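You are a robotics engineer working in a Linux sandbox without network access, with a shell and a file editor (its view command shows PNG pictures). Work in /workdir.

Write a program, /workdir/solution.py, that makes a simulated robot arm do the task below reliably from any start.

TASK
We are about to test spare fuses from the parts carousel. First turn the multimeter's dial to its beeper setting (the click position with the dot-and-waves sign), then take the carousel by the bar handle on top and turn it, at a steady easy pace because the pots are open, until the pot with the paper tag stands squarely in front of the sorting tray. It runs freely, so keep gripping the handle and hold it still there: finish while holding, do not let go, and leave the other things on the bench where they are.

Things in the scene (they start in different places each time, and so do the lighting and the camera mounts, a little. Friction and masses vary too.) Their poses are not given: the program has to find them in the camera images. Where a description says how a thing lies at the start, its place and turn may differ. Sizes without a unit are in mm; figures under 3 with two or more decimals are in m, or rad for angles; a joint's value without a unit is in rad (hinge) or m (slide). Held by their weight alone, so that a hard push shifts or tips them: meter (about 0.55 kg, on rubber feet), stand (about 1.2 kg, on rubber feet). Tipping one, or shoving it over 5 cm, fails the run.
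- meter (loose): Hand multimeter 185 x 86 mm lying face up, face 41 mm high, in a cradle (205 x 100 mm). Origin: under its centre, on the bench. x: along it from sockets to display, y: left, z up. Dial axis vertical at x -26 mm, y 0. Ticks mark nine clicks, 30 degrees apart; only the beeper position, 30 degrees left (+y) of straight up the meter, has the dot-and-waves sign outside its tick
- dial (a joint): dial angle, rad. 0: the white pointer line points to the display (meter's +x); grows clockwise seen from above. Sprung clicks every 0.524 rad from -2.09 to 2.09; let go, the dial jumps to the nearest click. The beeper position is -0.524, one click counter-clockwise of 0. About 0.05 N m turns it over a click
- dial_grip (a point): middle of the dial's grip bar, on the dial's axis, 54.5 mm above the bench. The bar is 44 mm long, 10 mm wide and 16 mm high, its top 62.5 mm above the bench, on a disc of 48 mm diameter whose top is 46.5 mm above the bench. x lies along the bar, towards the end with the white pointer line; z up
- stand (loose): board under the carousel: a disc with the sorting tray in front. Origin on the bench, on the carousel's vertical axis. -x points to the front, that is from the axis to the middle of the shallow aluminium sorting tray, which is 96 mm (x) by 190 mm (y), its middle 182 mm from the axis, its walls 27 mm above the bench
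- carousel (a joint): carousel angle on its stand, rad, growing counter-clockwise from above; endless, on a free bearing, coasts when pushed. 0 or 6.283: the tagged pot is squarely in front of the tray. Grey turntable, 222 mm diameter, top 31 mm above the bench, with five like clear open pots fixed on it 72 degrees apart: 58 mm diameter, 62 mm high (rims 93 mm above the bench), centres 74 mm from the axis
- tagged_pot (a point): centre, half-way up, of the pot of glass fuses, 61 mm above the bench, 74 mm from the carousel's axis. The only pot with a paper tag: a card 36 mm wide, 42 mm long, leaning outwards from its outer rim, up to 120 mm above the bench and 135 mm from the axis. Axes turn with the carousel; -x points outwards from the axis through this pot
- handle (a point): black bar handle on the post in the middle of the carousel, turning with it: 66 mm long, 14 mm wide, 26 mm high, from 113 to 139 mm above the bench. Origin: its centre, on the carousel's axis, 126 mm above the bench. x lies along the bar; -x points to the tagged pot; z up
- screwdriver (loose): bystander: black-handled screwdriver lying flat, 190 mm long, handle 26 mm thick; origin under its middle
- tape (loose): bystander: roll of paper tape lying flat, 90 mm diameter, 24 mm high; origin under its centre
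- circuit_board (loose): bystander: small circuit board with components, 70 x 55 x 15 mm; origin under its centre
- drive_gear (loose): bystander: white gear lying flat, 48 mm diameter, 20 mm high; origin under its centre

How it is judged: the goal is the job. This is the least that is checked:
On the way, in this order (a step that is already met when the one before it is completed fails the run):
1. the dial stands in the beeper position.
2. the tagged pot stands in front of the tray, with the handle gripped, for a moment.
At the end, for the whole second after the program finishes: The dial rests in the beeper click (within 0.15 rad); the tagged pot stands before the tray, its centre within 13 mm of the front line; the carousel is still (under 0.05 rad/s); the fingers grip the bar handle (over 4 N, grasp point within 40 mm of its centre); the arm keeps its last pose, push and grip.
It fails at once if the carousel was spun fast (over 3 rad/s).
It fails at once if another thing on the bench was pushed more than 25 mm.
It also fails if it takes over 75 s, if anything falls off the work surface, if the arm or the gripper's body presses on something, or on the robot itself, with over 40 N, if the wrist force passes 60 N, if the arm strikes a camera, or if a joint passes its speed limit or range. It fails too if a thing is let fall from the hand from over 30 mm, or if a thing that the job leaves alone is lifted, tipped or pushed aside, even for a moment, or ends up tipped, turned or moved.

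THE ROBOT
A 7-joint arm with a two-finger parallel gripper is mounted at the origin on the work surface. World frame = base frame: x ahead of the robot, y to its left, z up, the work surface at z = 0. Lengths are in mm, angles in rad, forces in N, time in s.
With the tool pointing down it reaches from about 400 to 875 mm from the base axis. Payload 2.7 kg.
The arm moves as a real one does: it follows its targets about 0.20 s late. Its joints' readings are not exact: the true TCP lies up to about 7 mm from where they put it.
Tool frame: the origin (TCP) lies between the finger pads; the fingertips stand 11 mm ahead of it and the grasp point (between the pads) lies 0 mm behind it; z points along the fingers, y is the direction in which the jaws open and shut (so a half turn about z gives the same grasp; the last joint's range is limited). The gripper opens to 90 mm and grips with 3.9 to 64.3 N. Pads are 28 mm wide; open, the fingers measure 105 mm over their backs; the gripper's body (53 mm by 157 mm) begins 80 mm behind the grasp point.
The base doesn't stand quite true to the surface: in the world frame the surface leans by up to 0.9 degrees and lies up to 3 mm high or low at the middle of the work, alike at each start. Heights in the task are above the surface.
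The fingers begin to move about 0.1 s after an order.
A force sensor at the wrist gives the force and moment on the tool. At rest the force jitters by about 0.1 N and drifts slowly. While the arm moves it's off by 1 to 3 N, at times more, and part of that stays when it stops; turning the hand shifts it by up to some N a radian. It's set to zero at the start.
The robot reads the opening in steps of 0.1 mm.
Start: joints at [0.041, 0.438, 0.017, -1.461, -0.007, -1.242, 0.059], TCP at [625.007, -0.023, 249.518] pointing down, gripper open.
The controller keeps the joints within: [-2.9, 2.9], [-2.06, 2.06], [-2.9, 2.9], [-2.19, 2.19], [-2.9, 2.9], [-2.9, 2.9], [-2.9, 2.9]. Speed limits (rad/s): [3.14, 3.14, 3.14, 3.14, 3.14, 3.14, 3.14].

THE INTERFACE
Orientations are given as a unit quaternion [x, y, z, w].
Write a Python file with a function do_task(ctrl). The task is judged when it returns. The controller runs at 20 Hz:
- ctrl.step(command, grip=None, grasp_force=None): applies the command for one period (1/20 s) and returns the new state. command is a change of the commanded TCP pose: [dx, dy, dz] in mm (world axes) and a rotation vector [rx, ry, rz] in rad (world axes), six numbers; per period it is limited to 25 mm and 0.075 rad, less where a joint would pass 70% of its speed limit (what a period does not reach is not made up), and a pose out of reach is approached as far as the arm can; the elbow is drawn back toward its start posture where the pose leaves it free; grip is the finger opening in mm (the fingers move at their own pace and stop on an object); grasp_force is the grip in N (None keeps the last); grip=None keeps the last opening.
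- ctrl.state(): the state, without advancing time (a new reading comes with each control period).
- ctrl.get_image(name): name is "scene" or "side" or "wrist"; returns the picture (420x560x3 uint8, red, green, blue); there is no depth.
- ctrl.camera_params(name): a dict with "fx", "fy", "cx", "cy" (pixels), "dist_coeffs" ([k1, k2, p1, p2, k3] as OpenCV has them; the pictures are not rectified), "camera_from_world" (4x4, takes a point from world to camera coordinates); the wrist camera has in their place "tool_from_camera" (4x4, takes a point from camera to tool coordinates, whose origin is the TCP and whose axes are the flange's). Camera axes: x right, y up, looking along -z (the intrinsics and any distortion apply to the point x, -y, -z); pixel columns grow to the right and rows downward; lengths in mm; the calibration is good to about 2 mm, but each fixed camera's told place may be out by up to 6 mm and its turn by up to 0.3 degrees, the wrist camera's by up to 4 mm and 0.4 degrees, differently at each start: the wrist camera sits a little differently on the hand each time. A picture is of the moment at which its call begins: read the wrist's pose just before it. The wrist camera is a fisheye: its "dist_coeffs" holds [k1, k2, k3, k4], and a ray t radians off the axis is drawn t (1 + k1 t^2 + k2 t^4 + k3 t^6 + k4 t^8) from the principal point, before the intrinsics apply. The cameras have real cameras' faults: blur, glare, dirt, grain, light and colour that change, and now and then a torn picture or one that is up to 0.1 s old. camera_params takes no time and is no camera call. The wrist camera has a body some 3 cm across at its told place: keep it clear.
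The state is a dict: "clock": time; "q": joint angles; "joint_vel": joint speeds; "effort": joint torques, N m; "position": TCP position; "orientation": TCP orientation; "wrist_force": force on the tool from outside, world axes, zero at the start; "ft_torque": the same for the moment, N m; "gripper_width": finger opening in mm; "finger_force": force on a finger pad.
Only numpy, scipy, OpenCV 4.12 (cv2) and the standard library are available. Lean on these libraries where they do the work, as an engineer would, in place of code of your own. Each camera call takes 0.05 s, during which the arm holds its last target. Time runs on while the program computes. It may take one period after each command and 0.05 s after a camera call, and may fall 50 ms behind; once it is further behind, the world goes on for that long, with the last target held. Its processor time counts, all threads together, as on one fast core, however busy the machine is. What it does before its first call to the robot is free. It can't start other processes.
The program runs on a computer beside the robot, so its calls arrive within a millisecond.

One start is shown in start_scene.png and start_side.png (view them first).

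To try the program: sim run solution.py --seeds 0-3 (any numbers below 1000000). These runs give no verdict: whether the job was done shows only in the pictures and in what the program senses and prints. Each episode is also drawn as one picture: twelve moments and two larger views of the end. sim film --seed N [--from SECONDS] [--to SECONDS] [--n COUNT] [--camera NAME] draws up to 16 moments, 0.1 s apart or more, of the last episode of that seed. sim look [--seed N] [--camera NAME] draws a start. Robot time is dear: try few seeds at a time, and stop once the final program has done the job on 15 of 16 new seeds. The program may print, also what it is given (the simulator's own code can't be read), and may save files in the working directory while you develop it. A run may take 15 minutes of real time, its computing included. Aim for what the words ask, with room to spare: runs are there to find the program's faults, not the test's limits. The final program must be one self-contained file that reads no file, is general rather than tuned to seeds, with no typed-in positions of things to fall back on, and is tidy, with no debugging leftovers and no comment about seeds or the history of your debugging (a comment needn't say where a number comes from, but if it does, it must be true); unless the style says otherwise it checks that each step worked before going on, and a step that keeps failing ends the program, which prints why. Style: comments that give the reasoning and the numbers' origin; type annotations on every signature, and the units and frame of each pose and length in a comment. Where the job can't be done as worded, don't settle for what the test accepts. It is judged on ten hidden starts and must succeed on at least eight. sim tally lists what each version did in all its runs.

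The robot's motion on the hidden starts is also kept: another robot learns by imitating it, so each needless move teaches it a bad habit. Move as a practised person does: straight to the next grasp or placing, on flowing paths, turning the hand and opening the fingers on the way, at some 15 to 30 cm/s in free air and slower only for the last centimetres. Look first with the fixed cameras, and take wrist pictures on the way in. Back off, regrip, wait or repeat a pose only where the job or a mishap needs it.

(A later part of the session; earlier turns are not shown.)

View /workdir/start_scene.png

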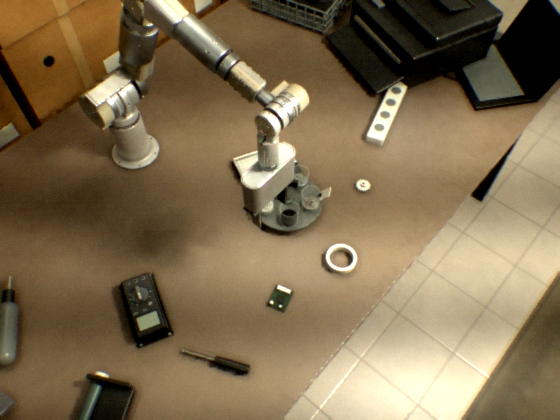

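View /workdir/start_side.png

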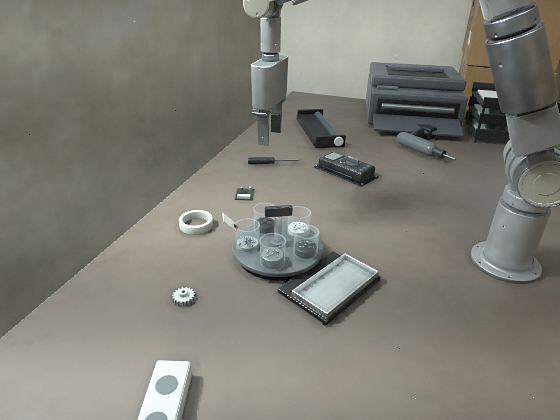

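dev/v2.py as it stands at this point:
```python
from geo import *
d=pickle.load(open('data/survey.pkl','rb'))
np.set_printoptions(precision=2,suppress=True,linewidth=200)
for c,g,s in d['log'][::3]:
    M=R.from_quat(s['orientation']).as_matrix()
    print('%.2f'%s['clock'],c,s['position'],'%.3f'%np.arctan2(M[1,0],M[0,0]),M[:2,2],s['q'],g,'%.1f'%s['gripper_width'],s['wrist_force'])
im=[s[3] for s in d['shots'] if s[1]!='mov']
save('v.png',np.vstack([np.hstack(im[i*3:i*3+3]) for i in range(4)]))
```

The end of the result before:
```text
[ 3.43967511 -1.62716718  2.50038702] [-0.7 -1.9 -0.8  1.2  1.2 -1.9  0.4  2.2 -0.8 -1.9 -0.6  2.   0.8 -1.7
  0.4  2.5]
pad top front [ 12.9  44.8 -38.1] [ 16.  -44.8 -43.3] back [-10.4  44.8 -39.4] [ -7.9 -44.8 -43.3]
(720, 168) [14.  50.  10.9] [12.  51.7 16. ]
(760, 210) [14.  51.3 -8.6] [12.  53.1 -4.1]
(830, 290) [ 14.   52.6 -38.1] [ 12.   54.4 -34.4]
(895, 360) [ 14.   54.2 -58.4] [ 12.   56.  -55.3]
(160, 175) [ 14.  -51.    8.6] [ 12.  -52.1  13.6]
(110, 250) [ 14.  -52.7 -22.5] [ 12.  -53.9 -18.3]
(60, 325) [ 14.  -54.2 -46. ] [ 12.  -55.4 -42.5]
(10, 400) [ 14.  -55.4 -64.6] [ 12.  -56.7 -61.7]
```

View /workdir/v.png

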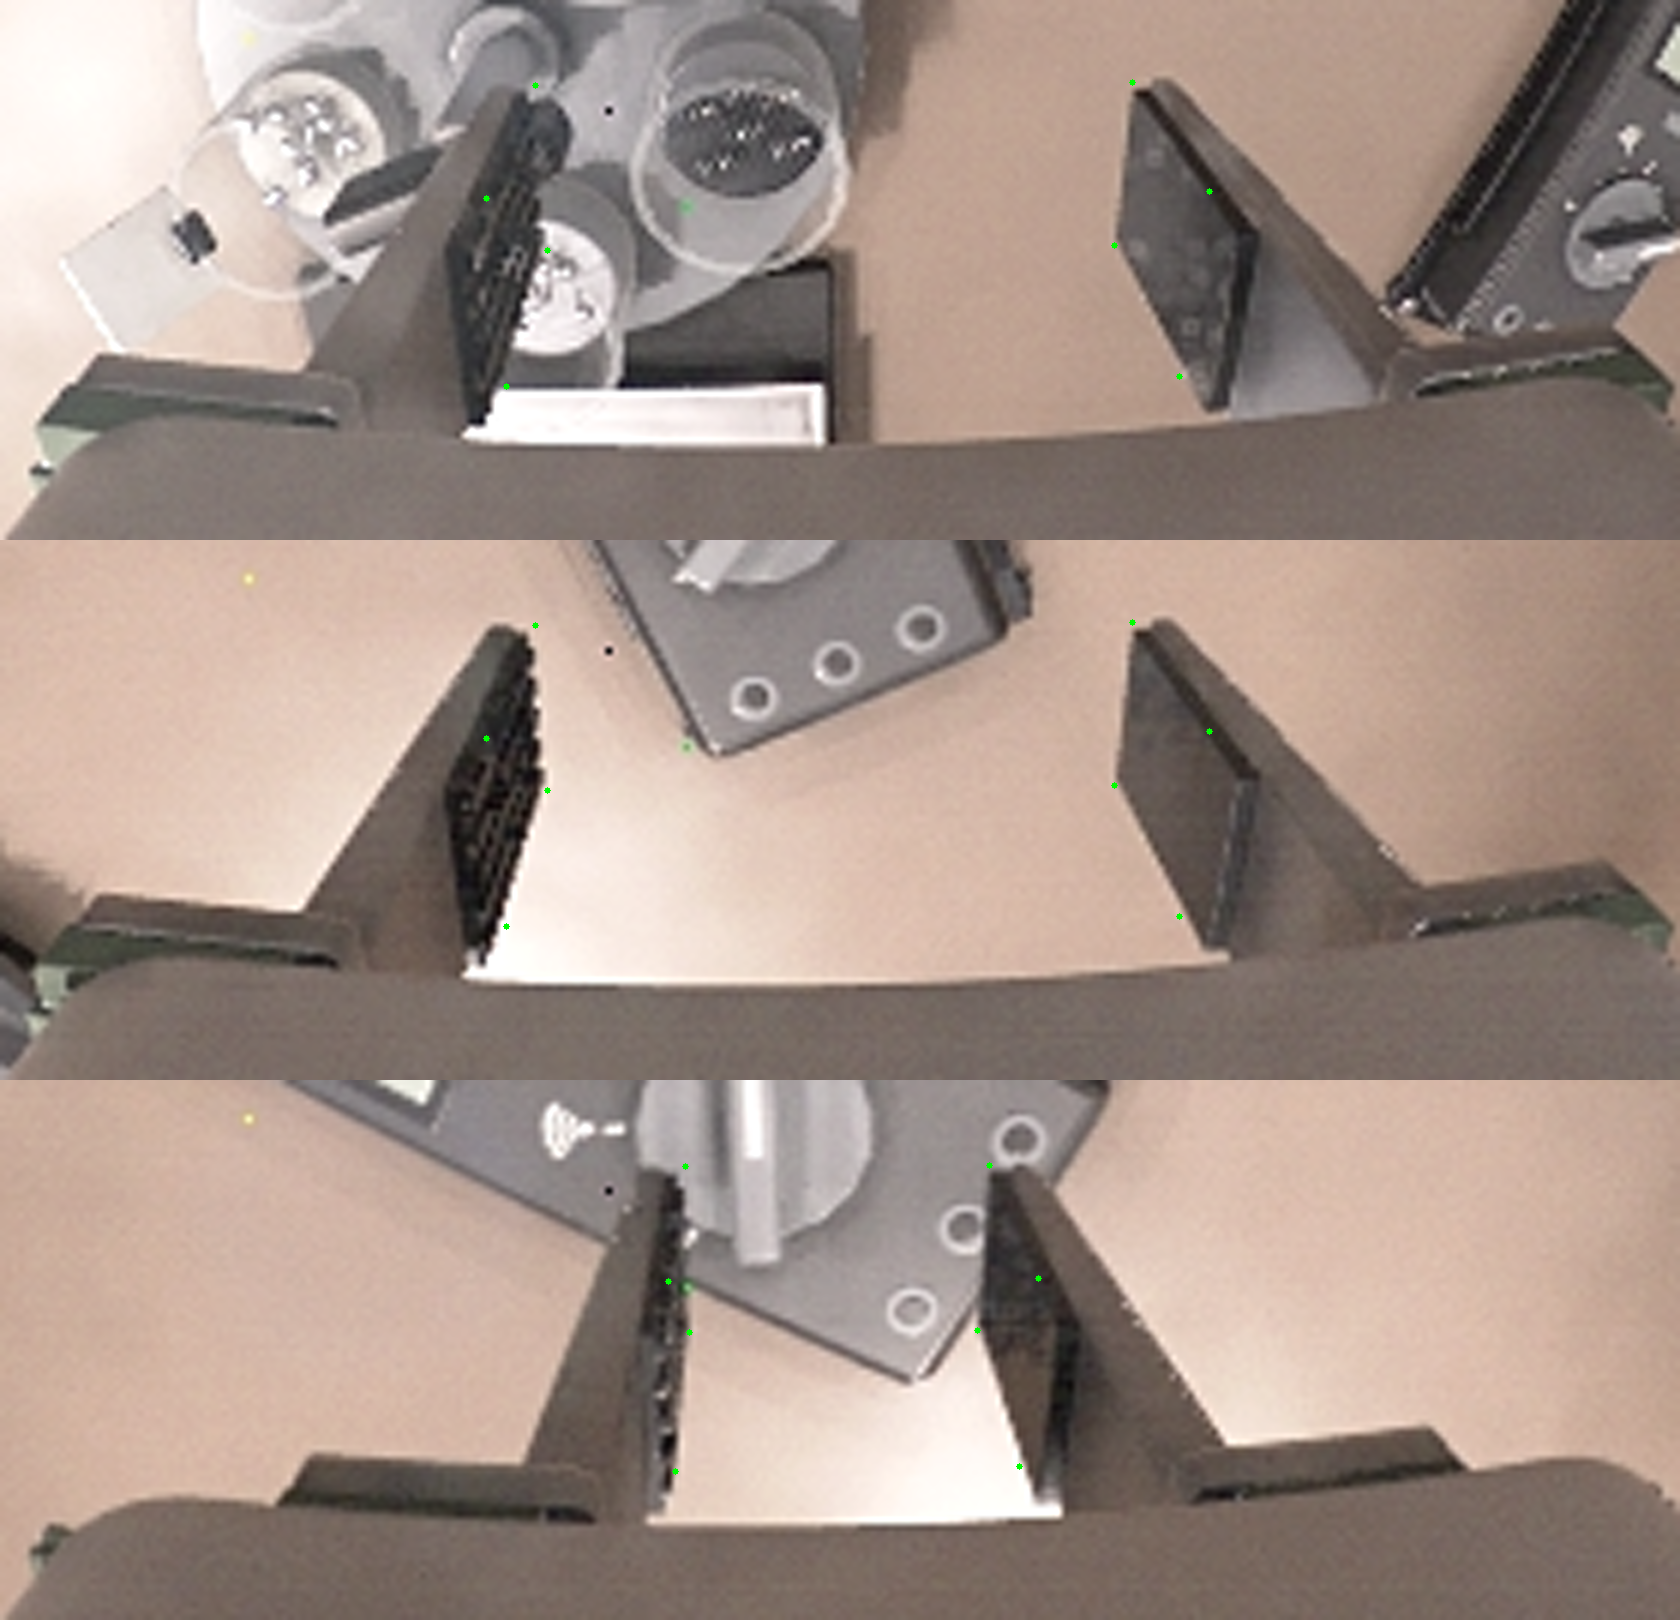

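```bash
cd /workdir; cat > dev/percep.py <<'E'
from __future__ import annotations

from dataclasses import dataclass
from typing import Any, Callable, Generator, Iterable, Sequence

import cv2
import numpy as np
from scipy.spatial.transform import Rotation

Array = np.ndarray

# ---------------------------------------------------------------------------
# Outlines: the things' edges as sampled points
# ---------------------------------------------------------------------------
# A thing's pose is [x, y, z, yaw, lean about x, lean about y], mm and rad, world frame.
# Its origin is the point where it is gripped, so a fitted pose is also the grasp.

# Kinds of edge. STEP: brighter on the left of its direction, as the camera sees it.
# BORDER: any change of brightness or colour. LINE: a thin bright stroke.
STEP, BORDER, LINE = 0, 1, 2

DIAL_Z = 54.5  # mm above the bench: middle of the dial's bar (task)
HANDLE_Z = 126.0  # mm above the bench: middle of the carousel's handle (task)
CLICKS = np.radians(np.arange(-120, 121, 30))  # dial angles, clockwise (task)
BEEPER = float(np.radians(-30))  # dial angle (task)


@dataclass
class Outline:
    """Edge samples in a thing's own frame."""

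    points: Array  # (n, 3) mm
    tangents: Array  # (n, 3) unit vectors along the edge
    kinds: Array  # (n,) STEP, BORDER or LINE
    # An edge between two faces is a silhouette only while one faces the camera and the
    # other does not. These are the two normals; zero sets no condition.
    shown: Array  # (n, 3)
    hidden: Array  # (n, 3)

    def moved(self, yaw: float = 0.0, shift: Sequence[float] = (0, 0, 0)) -> Outline:
        """The outline turned by yaw (rad) about z, then shifted (mm)."""
        turn = rotation_z(yaw).T
        return Outline(self.points @ turn + shift, self.tangents @ turn, self.kinds,
                       self.shown @ turn, self.hidden @ turn)

    def seen_from(self, eye: Array) -> Array:
        """Mask of the samples that show as edges from eye (mm, own frame)."""
        sight = eye - self.points
        return ((sight * self.shown).sum(1) >= 0) & ((sight * self.hidden).sum(1) <= 0)


def rotation_z(yaw: float) -> Array:
    """Matrix of a turn by yaw (rad) about z."""
    c, s = np.cos(yaw), np.sin(yaw)
    return np.array([[c, -s, 0.0], [s, c, 0.0], [0.0, 0.0, 1.0]])


def rotation_of(pose: Array) -> Array:
    """World-from-thing rotation of a pose."""
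    return cv2.Rodrigues(np.array([pose[4], pose[5], 0.0]))[0] @ rotation_z(pose[3])


def wrap(angle: float) -> float:
    """The same direction within -pi..pi (rad)."""
    return float((angle + np.pi) % (2 * np.pi) - np.pi)


def join(parts: Iterable[Outline]) -> Outline:
    """One outline of several."""
    return Outline(*map(np.concatenate, zip(*(vars(part).values() for part in parts))))


def segment(start: Sequence[float], end: Sequence[float], count: int, kind: int,
            shown: Sequence[float] = (0, 0, 0), hidden: Sequence[float] = (0, 0, 0)) -> Outline:
    """A straight edge from start to end (mm, own frame)."""
    span = np.subtract(end, start, dtype=float)
    along = (np.arange(count)[:, None] + 0.5) / count
    return Outline(start + along * span, np.tile(span / np.linalg.norm(span), (count, 1)),
                   np.full(count, kind), np.tile(shown, (count, 1)), np.tile(hidden, (count, 1)))


def rectangle(x0: float, x1: float, y0: float, y1: float, z: float, spacing: float, kind: int) -> Outline:
    """A level rectangle (mm, own frame); as a STEP it is bright inside."""
    corners = np.array([(x0, y0, z), (x1, y0, z), (x1, y1, z), (x0, y1, z)])
    return join(segment(a, b, max(1, round(np.linalg.norm(b - a) / spacing)), kind)
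                for a, b in zip(corners, np.roll(corners, -1, axis=0)))


def circle(centre: Sequence[float], radius: float, count: int, kind: int, dark: bool = False) -> Outline:
    """A level circle (mm, own frame); as a STEP it is bright inside unless dark."""
    angles = (np.arange(count) + 0.5) * 2 * np.pi / count
    outward = np.stack([np.cos(angles), np.sin(angles), np.zeros(count)], 1)
    tangents = np.cross((0, 0, -1 if dark else 1), outward)
    return Outline(centre + radius * outward, tangents, np.full(count, kind), 0 * outward, 0 * outward)


def box(half_x: float, half_y: float, z0: float, z1: float, spacing: float, kind: int) -> Outline:
    """The silhouette of an upright box (mm, own frame); as a STEP it is dark inside."""
    corners = np.array([(-half_x, -half_y, 0), (-half_x, half_y, 0), (half_x, half_y, 0), (half_x, -half_y, 0)])
    normals = np.array([(-1, 0, 0), (0, 1, 0), (1, 0, 0), (0, -1, 0)])
    low, high = np.array([0, 0, z0]), np.array([0, 0, z1])
    upright = max(1, round((z1 - z0) / spacing))
    parts = []
    for i in range(4):
        a, b, face, following = corners[i], corners[(i + 1) % 4], normals[i], normals[(i + 1) % 4]
        count = max(2, round(np.linalg.norm(b - a) / spacing))
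        parts += [segment(a + high, b + high, count, kind, hidden=face),
                  segment(a + low, b + low, count, kind, shown=face),
                  segment(b + low, b + high, upright, kind, shown=face, hidden=following),
                  segment(b + high, b + low, upright, kind, shown=following, hidden=face)]
    return join(parts)


# The meter, origin on the dial's axis. Body, cradle and disc are the task's figures;
# display, sockets and ticks were measured in rectified wrist pictures.
METER_FACE = join(
    [rectangle(63.0, 105.0, -29.0, 29.0, 41.5, 4.5, STEP), circle((0, 0, 46.5), 24.0, 24, STEP)]
    + [circle((-52.0, y, 41.5), 5.0, 6, LINE) for y in (-22.6, 0.0, 22.6)]
    + [segment((27.5, 0, 41), (31.5, 0, 41), 2, LINE).moved(-click) for click in CLICKS]
).moved(shift=(0, 0, -DIAL_Z))
METER_BODY = box(99.0, 47.0, 3.0, 38.0, 12.0, STEP).moved(shift=(26, 0, -DIAL_Z))
METER = join([METER_FACE, METER_BODY])
DIAL_BAR = box(22.0, 5.0, 46.5, 62.5, 4.0, BORDER).moved(shift=(0, 0, -DIAL_Z))
DIAL_POINTER = segment((4, 0, 62.5 - DIAL_Z), (20, 0, 62.5 - DIAL_Z), 10, LINE)

# The stand and the carousel, origin at the handle's centre. The task's figures, but for
# the board under the tray and the pots' contents, which were measured in the pictures.
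TURNTABLE = circle((0, 0, 30 - HANDLE_Z), 111.0, 56, BORDER)
TRAY = rectangle(-229.0, -135.0, -94.0, 94.0, 27 - HANDLE_Z, 10.0, LINE)
BOARD = join([segment((-134, 97, 10), (-92, 97, 10), 4, STEP), segment((-92, 97, 10), (-92, 70, 10), 3, STEP),
              segment((-92, -70, 10), (-92, -97, 10), 3, STEP), segment((-92, -97, 10), (-134, -97, 10), 4, STEP),
              ]).moved(shift=(0, 0, -HANDLE_Z))
STAND = join([TURNTABLE, TRAY, BOARD])
POT_YAWS = np.radians(np.arange(0, 360, 72))
POT_RIMS = join(circle((-74, 0, 93 - HANDLE_Z), 28.5, 16, LINE).moved(yaw) for yaw in POT_YAWS)
# Counter-clockwise from the tagged pot the contents are light, metal, dark, light, dark.
POT_CONTENTS = join(circle((-74, 0, 52 - HANDLE_Z), 25.0, 12, kind, dark).moved(yaw) for yaw, (kind, dark) in zip(
    POT_YAWS, [(STEP, False), (BORDER, False), (STEP, True), (STEP, False), (STEP, True)]))
TAG = join([segment((-106, 18, 96), (-135, 18, 120), 6, BORDER), segment((-135, 18, 120), (-135, -18, 120), 6, BORDER),
            segment((-135, -18, 120), (-106, -18, 96), 6, BORDER)]).moved(shift=(0, 0, -HANDLE_Z))
HANDLE = box(33.0, 7.0, -13.0, 13.0, 4.0, STEP)
CAROUSEL = join([TURNTABLE, POT_RIMS, POT_CONTENTS, TAG, HANDLE])


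def finger_outline(opening: float) -> Outline:
    """The fingers' silhouette in the wrist picture (mm, tool frame), as measured in it."""
    y = opening / 2
    right = [(14, y + 9.4, -58), (14, y + 5.3, 9)], [(11, y, 11), (-11, y, 11), (-10.5, y, -36)]
    parts = []
    for chain in right:
        for a, b in zip(chain, chain[1:]):
            count = round(np.linalg.norm(np.subtract(a, b)) / 2.5)
            parts += [segment(b, a, count, STEP), segment(np.multiply(a, (1, -1, 1)), np.multiply(b, (1, -1, 1)), count, STEP)]
    return join(parts)


# ---------------------------------------------------------------------------
# Pictures, and fitting outlines to them
# ---------------------------------------------------------------------------

class View:
    """A picture with its camera's place."""

    def __init__(self, picture: Array, lens: dict[str, Any], world_from_camera: Array) -> None:
        """world_from_camera: 4x4, mm, in the interface's camera axes (y up, looking along -z)."""
        self.lens = lens
        self.fisheye = "tool_from_camera" in lens
        self.eye = world_from_camera[:3, 3]  # mm, world
        self.axes = world_from_camera[:3, :3] * (1, -1, -1)  # OpenCV's camera axes in the world
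        # Edges are judged by the ratio of brightnesses, which the lighting leaves alone;
        # the offset keeps the grain of dark parts from counting as contrast.
        self.colour = cv2.log(cv2.GaussianBlur(picture.astype(np.float32), (0, 0), 0.7) + 12.0)
        self.free = np.ones(picture.shape[:2], np.uint8)  # 0 where the hand is in the way

    def project(self, points: Array) -> Array:
        """Pixels (..., 2) of points (..., 3) in mm, world frame."""
        x, y, z = np.moveaxis((points - self.eye) @ self.axes, -1, 0)
        k = self.lens["dist_coeffs"]
        if self.fisheye:
            radius = np.hypot(x, y) + 1e-9
            t = np.arctan2(radius, z)
            scale = t * np.polyval([k[3], k[2], k[1], k[0], 1.0], t * t) / radius
            x, y = x * scale, y * scale
        else:
            x, y = x / z, y / z
            r2 = x * x + y * y
            radial = np.polyval([k[4], k[1], k[0], 1.0], r2)
            x, y = (x * radial + 2 * k[2] * x * y + k[3] * (r2 + 2 * x * x),
                    y * radial + 2 * k[3] * x * y + k[2] * (r2 + 2 * y * y))
        return np.stack([self.lens["fx"] * x + self.lens["cx"], self.lens["fy"] * y + self.lens["cy"]], -1)

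    def sample(self, pixels: Array) -> Array:
        """Log colours (rows, columns, 3) at pixels (rows, columns, 2)."""
        return cv2.remap(self.colour, pixels.astype(np.float32), None, cv2.INTER_LINEAR,
                         borderMode=cv2.BORDER_REPLICATE)

    def place(self, outline: Outline, pose: Array) -> tuple[Array, Array, Array, Array]:
        """The outline's samples in view at a pose: world points (mm), pixels, left normals, kinds."""
        turn = rotation_of(pose)
        points = outline.points @ turn.T + pose[:3]
        pixels, ahead = self.project(np.stack([points, points + outline.tangents @ turn.T]))
        normals = (ahead - pixels)[:, ::-1] * (1, -1)
        normals /= np.linalg.norm(normals, axis=1, keepdims=True) + 1e-9
        free = cv2.remap(self.free, pixels[None].astype(np.float32), None, cv2.INTER_NEAREST)[0] > 0
        keep = free & outline.seen_from((self.eye - pose[:3]) @ turn)
        return points[keep], pixels[keep], normals[keep], outline.kinds[keep]

    def contrast(self, pixels: Array, normals: Array, kinds: Array) -> Array:
        """How strongly each sample's kind of edge shows at pixels (samples, trials, 2), in log brightness."""
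        across = normals[:, None] * np.where(kinds == LINE, 2.0, 1.0)[:, None, None]
        left, middle, right = (self.sample(pixels + side * across) for side in (1, 0, -1))
        grey = np.full(3, 1 / 3, np.float32)
        step = (left - right) @ grey
        border = np.sqrt(np.square(left - right) @ grey)
        line = np.minimum((middle - left) @ grey, (middle - right) @ grey) * 2
        return np.choose(kinds[:, None], [step, border, line])


def saturate(contrast: Array) -> Array:
    """Contrast squeezed into -1..1, so that one glint cannot outvote many faint edges."""
    return contrast / (np.abs(contrast) + 0.12)


def match(view: View, outline: Outline, pose: Array) -> float:
    """Mean saturated contrast of the outline at a pose: about 0.1 on nothing, 0.5 on the thing."""
    _, pixels, normals, kinds = view.place(outline, pose)
    if len(pixels) == 0:
        return 0.0
    return float(saturate(view.contrast(pixels[:, None], normals, kinds)).mean())


def slide(view: View, outline: Outline, pose: Array, reach: float) -> Array:
    """The pose shifted level, by up to reach (mm) each way, to where the outline matches best."""
    _, pixels, normals, kinds = view.place(outline, pose)
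    if len(pixels) == 0:
        return pose
    steps = np.linspace(-reach, reach, 17)
    shifts = np.stack(np.meshgrid(steps, steps, [0.0]), -1).reshape(-1, 3)
    points = view.place(outline, pose)[0]
    per_mm = view.project(points[:, None] + np.eye(3)[:2]) - pixels[:, None]
    scores = saturate(view.contrast(pixels[:, None] + shifts[:, :2] @ per_mm, normals, kinds)).mean(0)
    return pose + np.r_[shifts[scores.argmax()], 0, 0, 0]


def fit(view: View, outline: Outline, pose: Array, doubt: Sequence[float],
        reaches: Sequence[float] = (4, 3, 2, 1.5)) -> tuple[Array, float]:
    """Refine a pose by pulling each sample to the strongest edge within reach (pixels) of it.

    doubt: how far each of the pose's six numbers may be out (mm, rad).
    Returns the pose and the share of the samples in view that found their edge within a pixel.
    """
    start, support = pose, 0.0
    stiffness = np.diag(1 / np.square(doubt))
    for reach in reaches:
        points, pixels, normals, kinds = view.place(outline, pose)
        if len(points) < 20:
            return start, 0.0
        offsets = np.arange(-reach, reach + 0.1, 0.5)
        profile = view.contrast(pixels[:, None] + offsets[:, None] * normals[:, None], normals, kinds)
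        rows = np.arange(len(points))
        best = (profile * (1 - 0.4 * np.square(offsets / reach)))[:, 1:-1].argmax(1) + 1
        before, peak, after = (profile[rows, best + i] for i in (-1, 0, 1))
        bend = np.minimum(before - 2 * peak + after, -1e-6)
        gaps = offsets[best] + 0.5 * np.clip(0.5 * (before - after) / bend, -1, 1)
        strength = saturate(np.maximum(peak, 0))

        # Pixels along the normal per mm of shift, and from that per rad of turn and lean.
        per_mm = np.einsum("nij,nj->ni", view.project(points[:, None] + np.eye(3)) - pixels[:, None], normals)
        jacobian = np.hstack([per_mm, np.cross(points - pose[:3], per_mm)[:, [2, 0, 1]]])
        change = np.zeros(6)
        for scale in (reach, reach / 2, reach / 4):  # Cauchy weights, tightening
            weights = strength / (1 + np.square((gaps - jacobian @ change) / scale))
            weighted = jacobian.T * weights
            change = np.linalg.solve(weighted @ jacobian + stiffness, weighted @ gaps + stiffness @ (start - pose))
        pose = pose + change
        support = float(np.mean((np.abs(gaps - jacobian @ change) < 0.8) & (peak > 0.05)))
    return pose, support
E
cat > dev/common.py <<'E'
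import sys,pickle,time
sys.path.insert(0,'/workdir')
from percep import *
np.set_printoptions(precision=2,suppress=True,linewidth=200)
def mkview(img,p,st=None,off=np.zeros(3)):
    if 'tool_from_camera' in p:
        T=np.eye(4)
        if st is not None: T[:3,:3]=Rotation.from_quat(st['orientation']).as_matrix();T[:3,3]=st['position']
        C=p['tool_from_camera'].copy();C[:3,3]+=off
        v=View(img,p,T@C)
    else: v=View(img,p,np.linalg.inv(p['camera_from_world']))
    v.img=img;return v
def draw(v,items,size=100,k=6,centre=None):
    P=[v.place(o,p) for o,p in items]
    c=np.concatenate([p[1] for p in P]) if centre is None else np.array([centre])
    c=((c.min(0)+c.max(0))/2).round() if len(c) else np.array([280,210])
    o=c-size/2
    im=cv2.warpAffine(v.img,np.array([[k,0,-o[0]*k],[0,k,-o[1]*k]],float),(int(size*k),int(size*k)),flags=cv2.INTER_CUBIC)
    for _,px,n,kd in P:
        for u,nn,kk in zip(px,n,kd):
            a=(u-o)*k;col=[(0,255,0),(255,0,0),(0,120,255)][kk]
            cv2.circle(im,tuple(int(x) for x in (a*16).round()),int(16*max(1,k/4)),col,-1,cv2.LINE_AA,4)
            if kk==0 and k>3: cv2.line(im,tuple(int(x) for x in a.round()),tuple(int(x) for x in (a+nn*6).round()),col,1)
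    return im
def save(n,im): cv2.imwrite(n,np.ascontiguousarray(im[...,::-1]))
def grid(ims,n):
    ims=list(ims)
    while len(ims)%n: ims.append(ims[0]*0)
    return np.vstack([np.hstack(ims[i:i+n]) for i in range(0,len(ims),n)])
E
cat > dev/t1.py <<'E'
from common import *
d=pickle.load(open('data/survey.pkl','rb'));W=d['cams']['wrist']
S={(s[0],s[1]):s for s in d['shots']}
ims=[]
for n,t,st,img in d['shots'][:10]:
    if n!='wrist':continue
    v=mkview(img,W);o=finger_outline(st['gripper_width'])
    p=slide(v,o,np.zeros(6),6);p,s=fit(v,o,p,(4,4,4,1e-4,1e-4,1e-4));print(t,-p[:3],s)
    if t=='m170':ims.append(draw(v,[(o,p)],200,3))
off=np.array([3.4,-1.6,2.5])
for n,t,st,img in d['shots']:
    v=mkview(img,d['cams'][n],st,off)
    if st['clock']<7.5:
        t0=time.time();p=slide(v,METER_FACE,np.array([482,-320,54.5,-.45,0,0]),20);p,s=fit(v,METER_FACE,p,(20,20,8,.2,.005,.005))
        print('M',n,t,st['position'],p[:3],np.degrees(p[3:]),round(s,2),round(match(v,METER_FACE,p),2),round(time.time()-t0,3))
        if t in('m90','clear'):ims.append(draw(v,[(METER,p),(DIAL_BAR,p-[0,0,0,1.047,0,0]),(DIAL_POINTER,p-[0,0,0,1.047,0,0])],*((200,3) if n=='wrist' else(100,6))))
    if st['clock']>7.5 or t=='clear':
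        p=slide(v,CAROUSEL,np.array([565,90,126,-1.12,0,0]),20);p,s=fit(v,CAROUSEL,p,(20,20,8,.2,.005,.005))
        q=slide(v,STAND,np.array([565,90,126,0,0,0]),20);q,s2=fit(v,STAND,q,(20,20,8,.2,.005,.005))
        print('C',n,t,st['position'],p[:3],np.degrees(p[3:]),round(s,2),round(match(v,CAROUSEL,p),2),q[:3],np.degrees(q[3]).round(1),round(s2,2))
        if t in('c230','c170b','c170c','clear'):ims.append(draw(v,[(CAROUSEL,p),(STAND,q)],*((200,3) if n=='wrist' else(150,4))))
save('v.png',grid(ims,3))
E
python3 dev/t1.py
```

View /workdir/v.png

```text
start [ 2.05 -1.62  3.06] 0.6727272727272727
mov [ 2.03 -1.62  3.13] 0.6727272727272727
mov [ 1.98 -1.54  4.01] 0.6545454545454545
mov [ 2.   -1.53  4.23] 0.7454545454545455
mov [ 2.09 -1.55  4.2 ] 0.7181818181818181
mov [ 1.97 -1.44  4.59] 0.6909090909090909
mov [ 2.05 -1.44  4.55] 0.7636363636363637
mov [ 2.02 -1.42  4.69] 0.7909090909090909
mov [ 2.05 -1.39  4.6 ] 0.7818181818181819
mov [ 1.99 -1.44  4.3 ] 0.7727272727272727
M wrist start [624.6    0.03 248.61] [ 488.48 -324.54   48.8 ] [-26.52   0.01  -0.01] 0.77 0.52 0.009
M wrist mov [624.56  -0.01 248.56] [ 488.13 -324.28   48.83] [-26.64   0.01  -0.01] 0.77 0.52 0.008
M wrist mov [615.49 -21.27 242.82] [ 485.04 -325.26   50.17] [-26.92  -0.     0.  ] 0.75 0.44 0.01
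M wrist mov [597.36 -63.74 233.94] [ 486.04 -324.03   53.03] [-26.85  -0.01   0.  ] 0.65 0.42 0.008
M wrist mov [ 573.6  -118.19  220.69] [ 478.47 -330.82   49.5 ] [-27.38  -0.01   0.02] 0.59 0.39 0.008
M wrist mov [ 547.48 -178.14  208.29] [ 492.22 -321.08   50.2 ] [-25.76  -0.02  -0.  ] 0.52 0.4 0.008
M wrist mov [ 521.94 -236.07  193.77] [ 491.77 -322.95   51.45] [-26.36  -0.02  -0.01] 0.61 0.46 0.008
M wrist mov [ 499.7  -284.2   179.64] [ 494.71 -318.4    52.1 ] [-25.63  -0.01  -0.02] 0.7 0.5 0.008
M wrist mov [ 483.51 -314.43  170.29] [ 493.26 -322.11   52.7 ] [-26.25  -0.01  -0.04] 0.82 0.66 0.008
M wrist mov [ 479.75 -326.37  169.88] [ 494.71 -319.52   53.35] [-25.78  -0.    -0.03] 0.97 0.76 0.008
M wrist m170 [ 481.95 -325.18  168.89] [ 495.11 -319.37   53.  ] [-25.74  -0.    -0.03] 0.99 0.77 0.008
M scene clear [ 482.23 -325.21  168.73] [ 477.84 -316.55   51.62] [-26.15  -0.02  -0.03] 0.77 0.53 0.008
C scene clear [ 482.23 -325.21  168.73] [558.69  91.48 123.87] [-66.3   -0.04   0.03] 0.47 0.27 [559.54  90.23 126.67] 2.2 0.51
M side clear [ 482.47 -325.26  168.57] [ 486.89 -310.14   53.7 ] [-26.59   0.01   0.01] 0.7 0.34 0.009
C side clear [ 482.47 -325.26  168.57] [562.16  97.03 123.13] [-66.72  -0.06   0.07] 0.48 0.37 [559.65 108.6  128.82] 2.5 0.52
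M wrist m125 [ 482.3  -325.93  127.55] [ 495.23 -319.43   54.86] [-25.8   -0.01  -0.07] 0.89 0.66 0.008
M wrist m90 [ 481.81 -324.96   89.39] [ 495.18 -319.85   56.04] [-25.59  -0.    -0.08] 0.8 0.56 0.009
M wrist mov [ 479.72 -322.38  193.89] [ 493.99 -319.9    52.53] [-25.88  -0.02  -0.03] 0.97 0.76 0.009
M wrist mov [ 491.16 -296.73  203.3 ] [ 493.21 -321.33   52.18] [-25.56  -0.01  -0.01] 0.61 0.5 0.008
M wrist mov [ 500.65 -243.88  207.31] [ 494.66 -317.28   55.45] [-25.48  -0.01  -0.01] 0.55 0.39 0.008
C wrist mov [ 514.16 -175.85  212.46] [568.3   86.42 124.87] [-65.84  -0.02  -0.06] 0.18 0.19 [579.62  66.37 126.79] -3.7 0.23
C wrist mov [ 529.28 -102.2   217.72] [571.04  86.4  128.2 ] [-66.33  -0.05  -0.01] 0.21 0.15 [570.6   85.86 126.29] 3.4 0.21
C wrist mov [540.49 -26.42 222.41] [569.34  85.26 130.51] [-66.43  -0.02  -0.04] 0.28 0.18 [570.52  86.57 124.76] 1.4 0.27
C wrist mov [553.12  35.45 229.68] [569.85  87.67 125.42] [-66.11   0.05  -0.13] 0.33 0.18 [570.38  87.57 122.75] 3.5 0.35
C wrist mov [561.1   76.15 232.59] [570.27  89.43 126.22] [-66.05  -0.02  -0.08] 0.52 0.34 [570.72  89.37 123.3 ] 1.6 0.45
C wrist mov [564.47  91.6  230.65] [569.98  89.6  125.37] [-65.94  -0.07  -0.09] 0.58 0.45 [570.7   89.46 123.56] 1.9 0.57
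C wrist c230 [565.04  90.79 230.1 ] [570.07  89.4  124.95] [-65.96  -0.07  -0.1 ] 0.59 0.45 [570.62  89.41 123.27] 1.9 0.55
C wrist c170 [565.2   90.02 170.6 ] [569.89  89.23 126.13] [-65.9   -0.08  -0.05] 0.45 0.38 [548.08  79.96 125.53] -0.7 0.16
C wrist c170b [563.59  89.73 167.42] [570.19  88.75 127.07] [-65.81  -0.18   0.12] 0.49 0.35 [544.87  81.46 123.12] 0.7 0.25
C wrist c170c [565.57  90.53 170.91] [569.09  88.01 124.82] [-66.09  -0.29  -0.19] 0.48 0.39 [546.14  96.24 129.68] 1.8 0.16
C scene lim [565.43  90.41 170.68] [557.85  92.03 121.97] [-66.57  -0.05   0.03] 0.42 0.29 [580.02  81.65 126.78] -0.2 0.28
C side lim [565.31  90.29 170.49] [562.08  97.03 123.1 ] [-66.74  -0.06   0.07] 0.44 0.37 [559.62 108.49 128.67] 2.5 0.51
```

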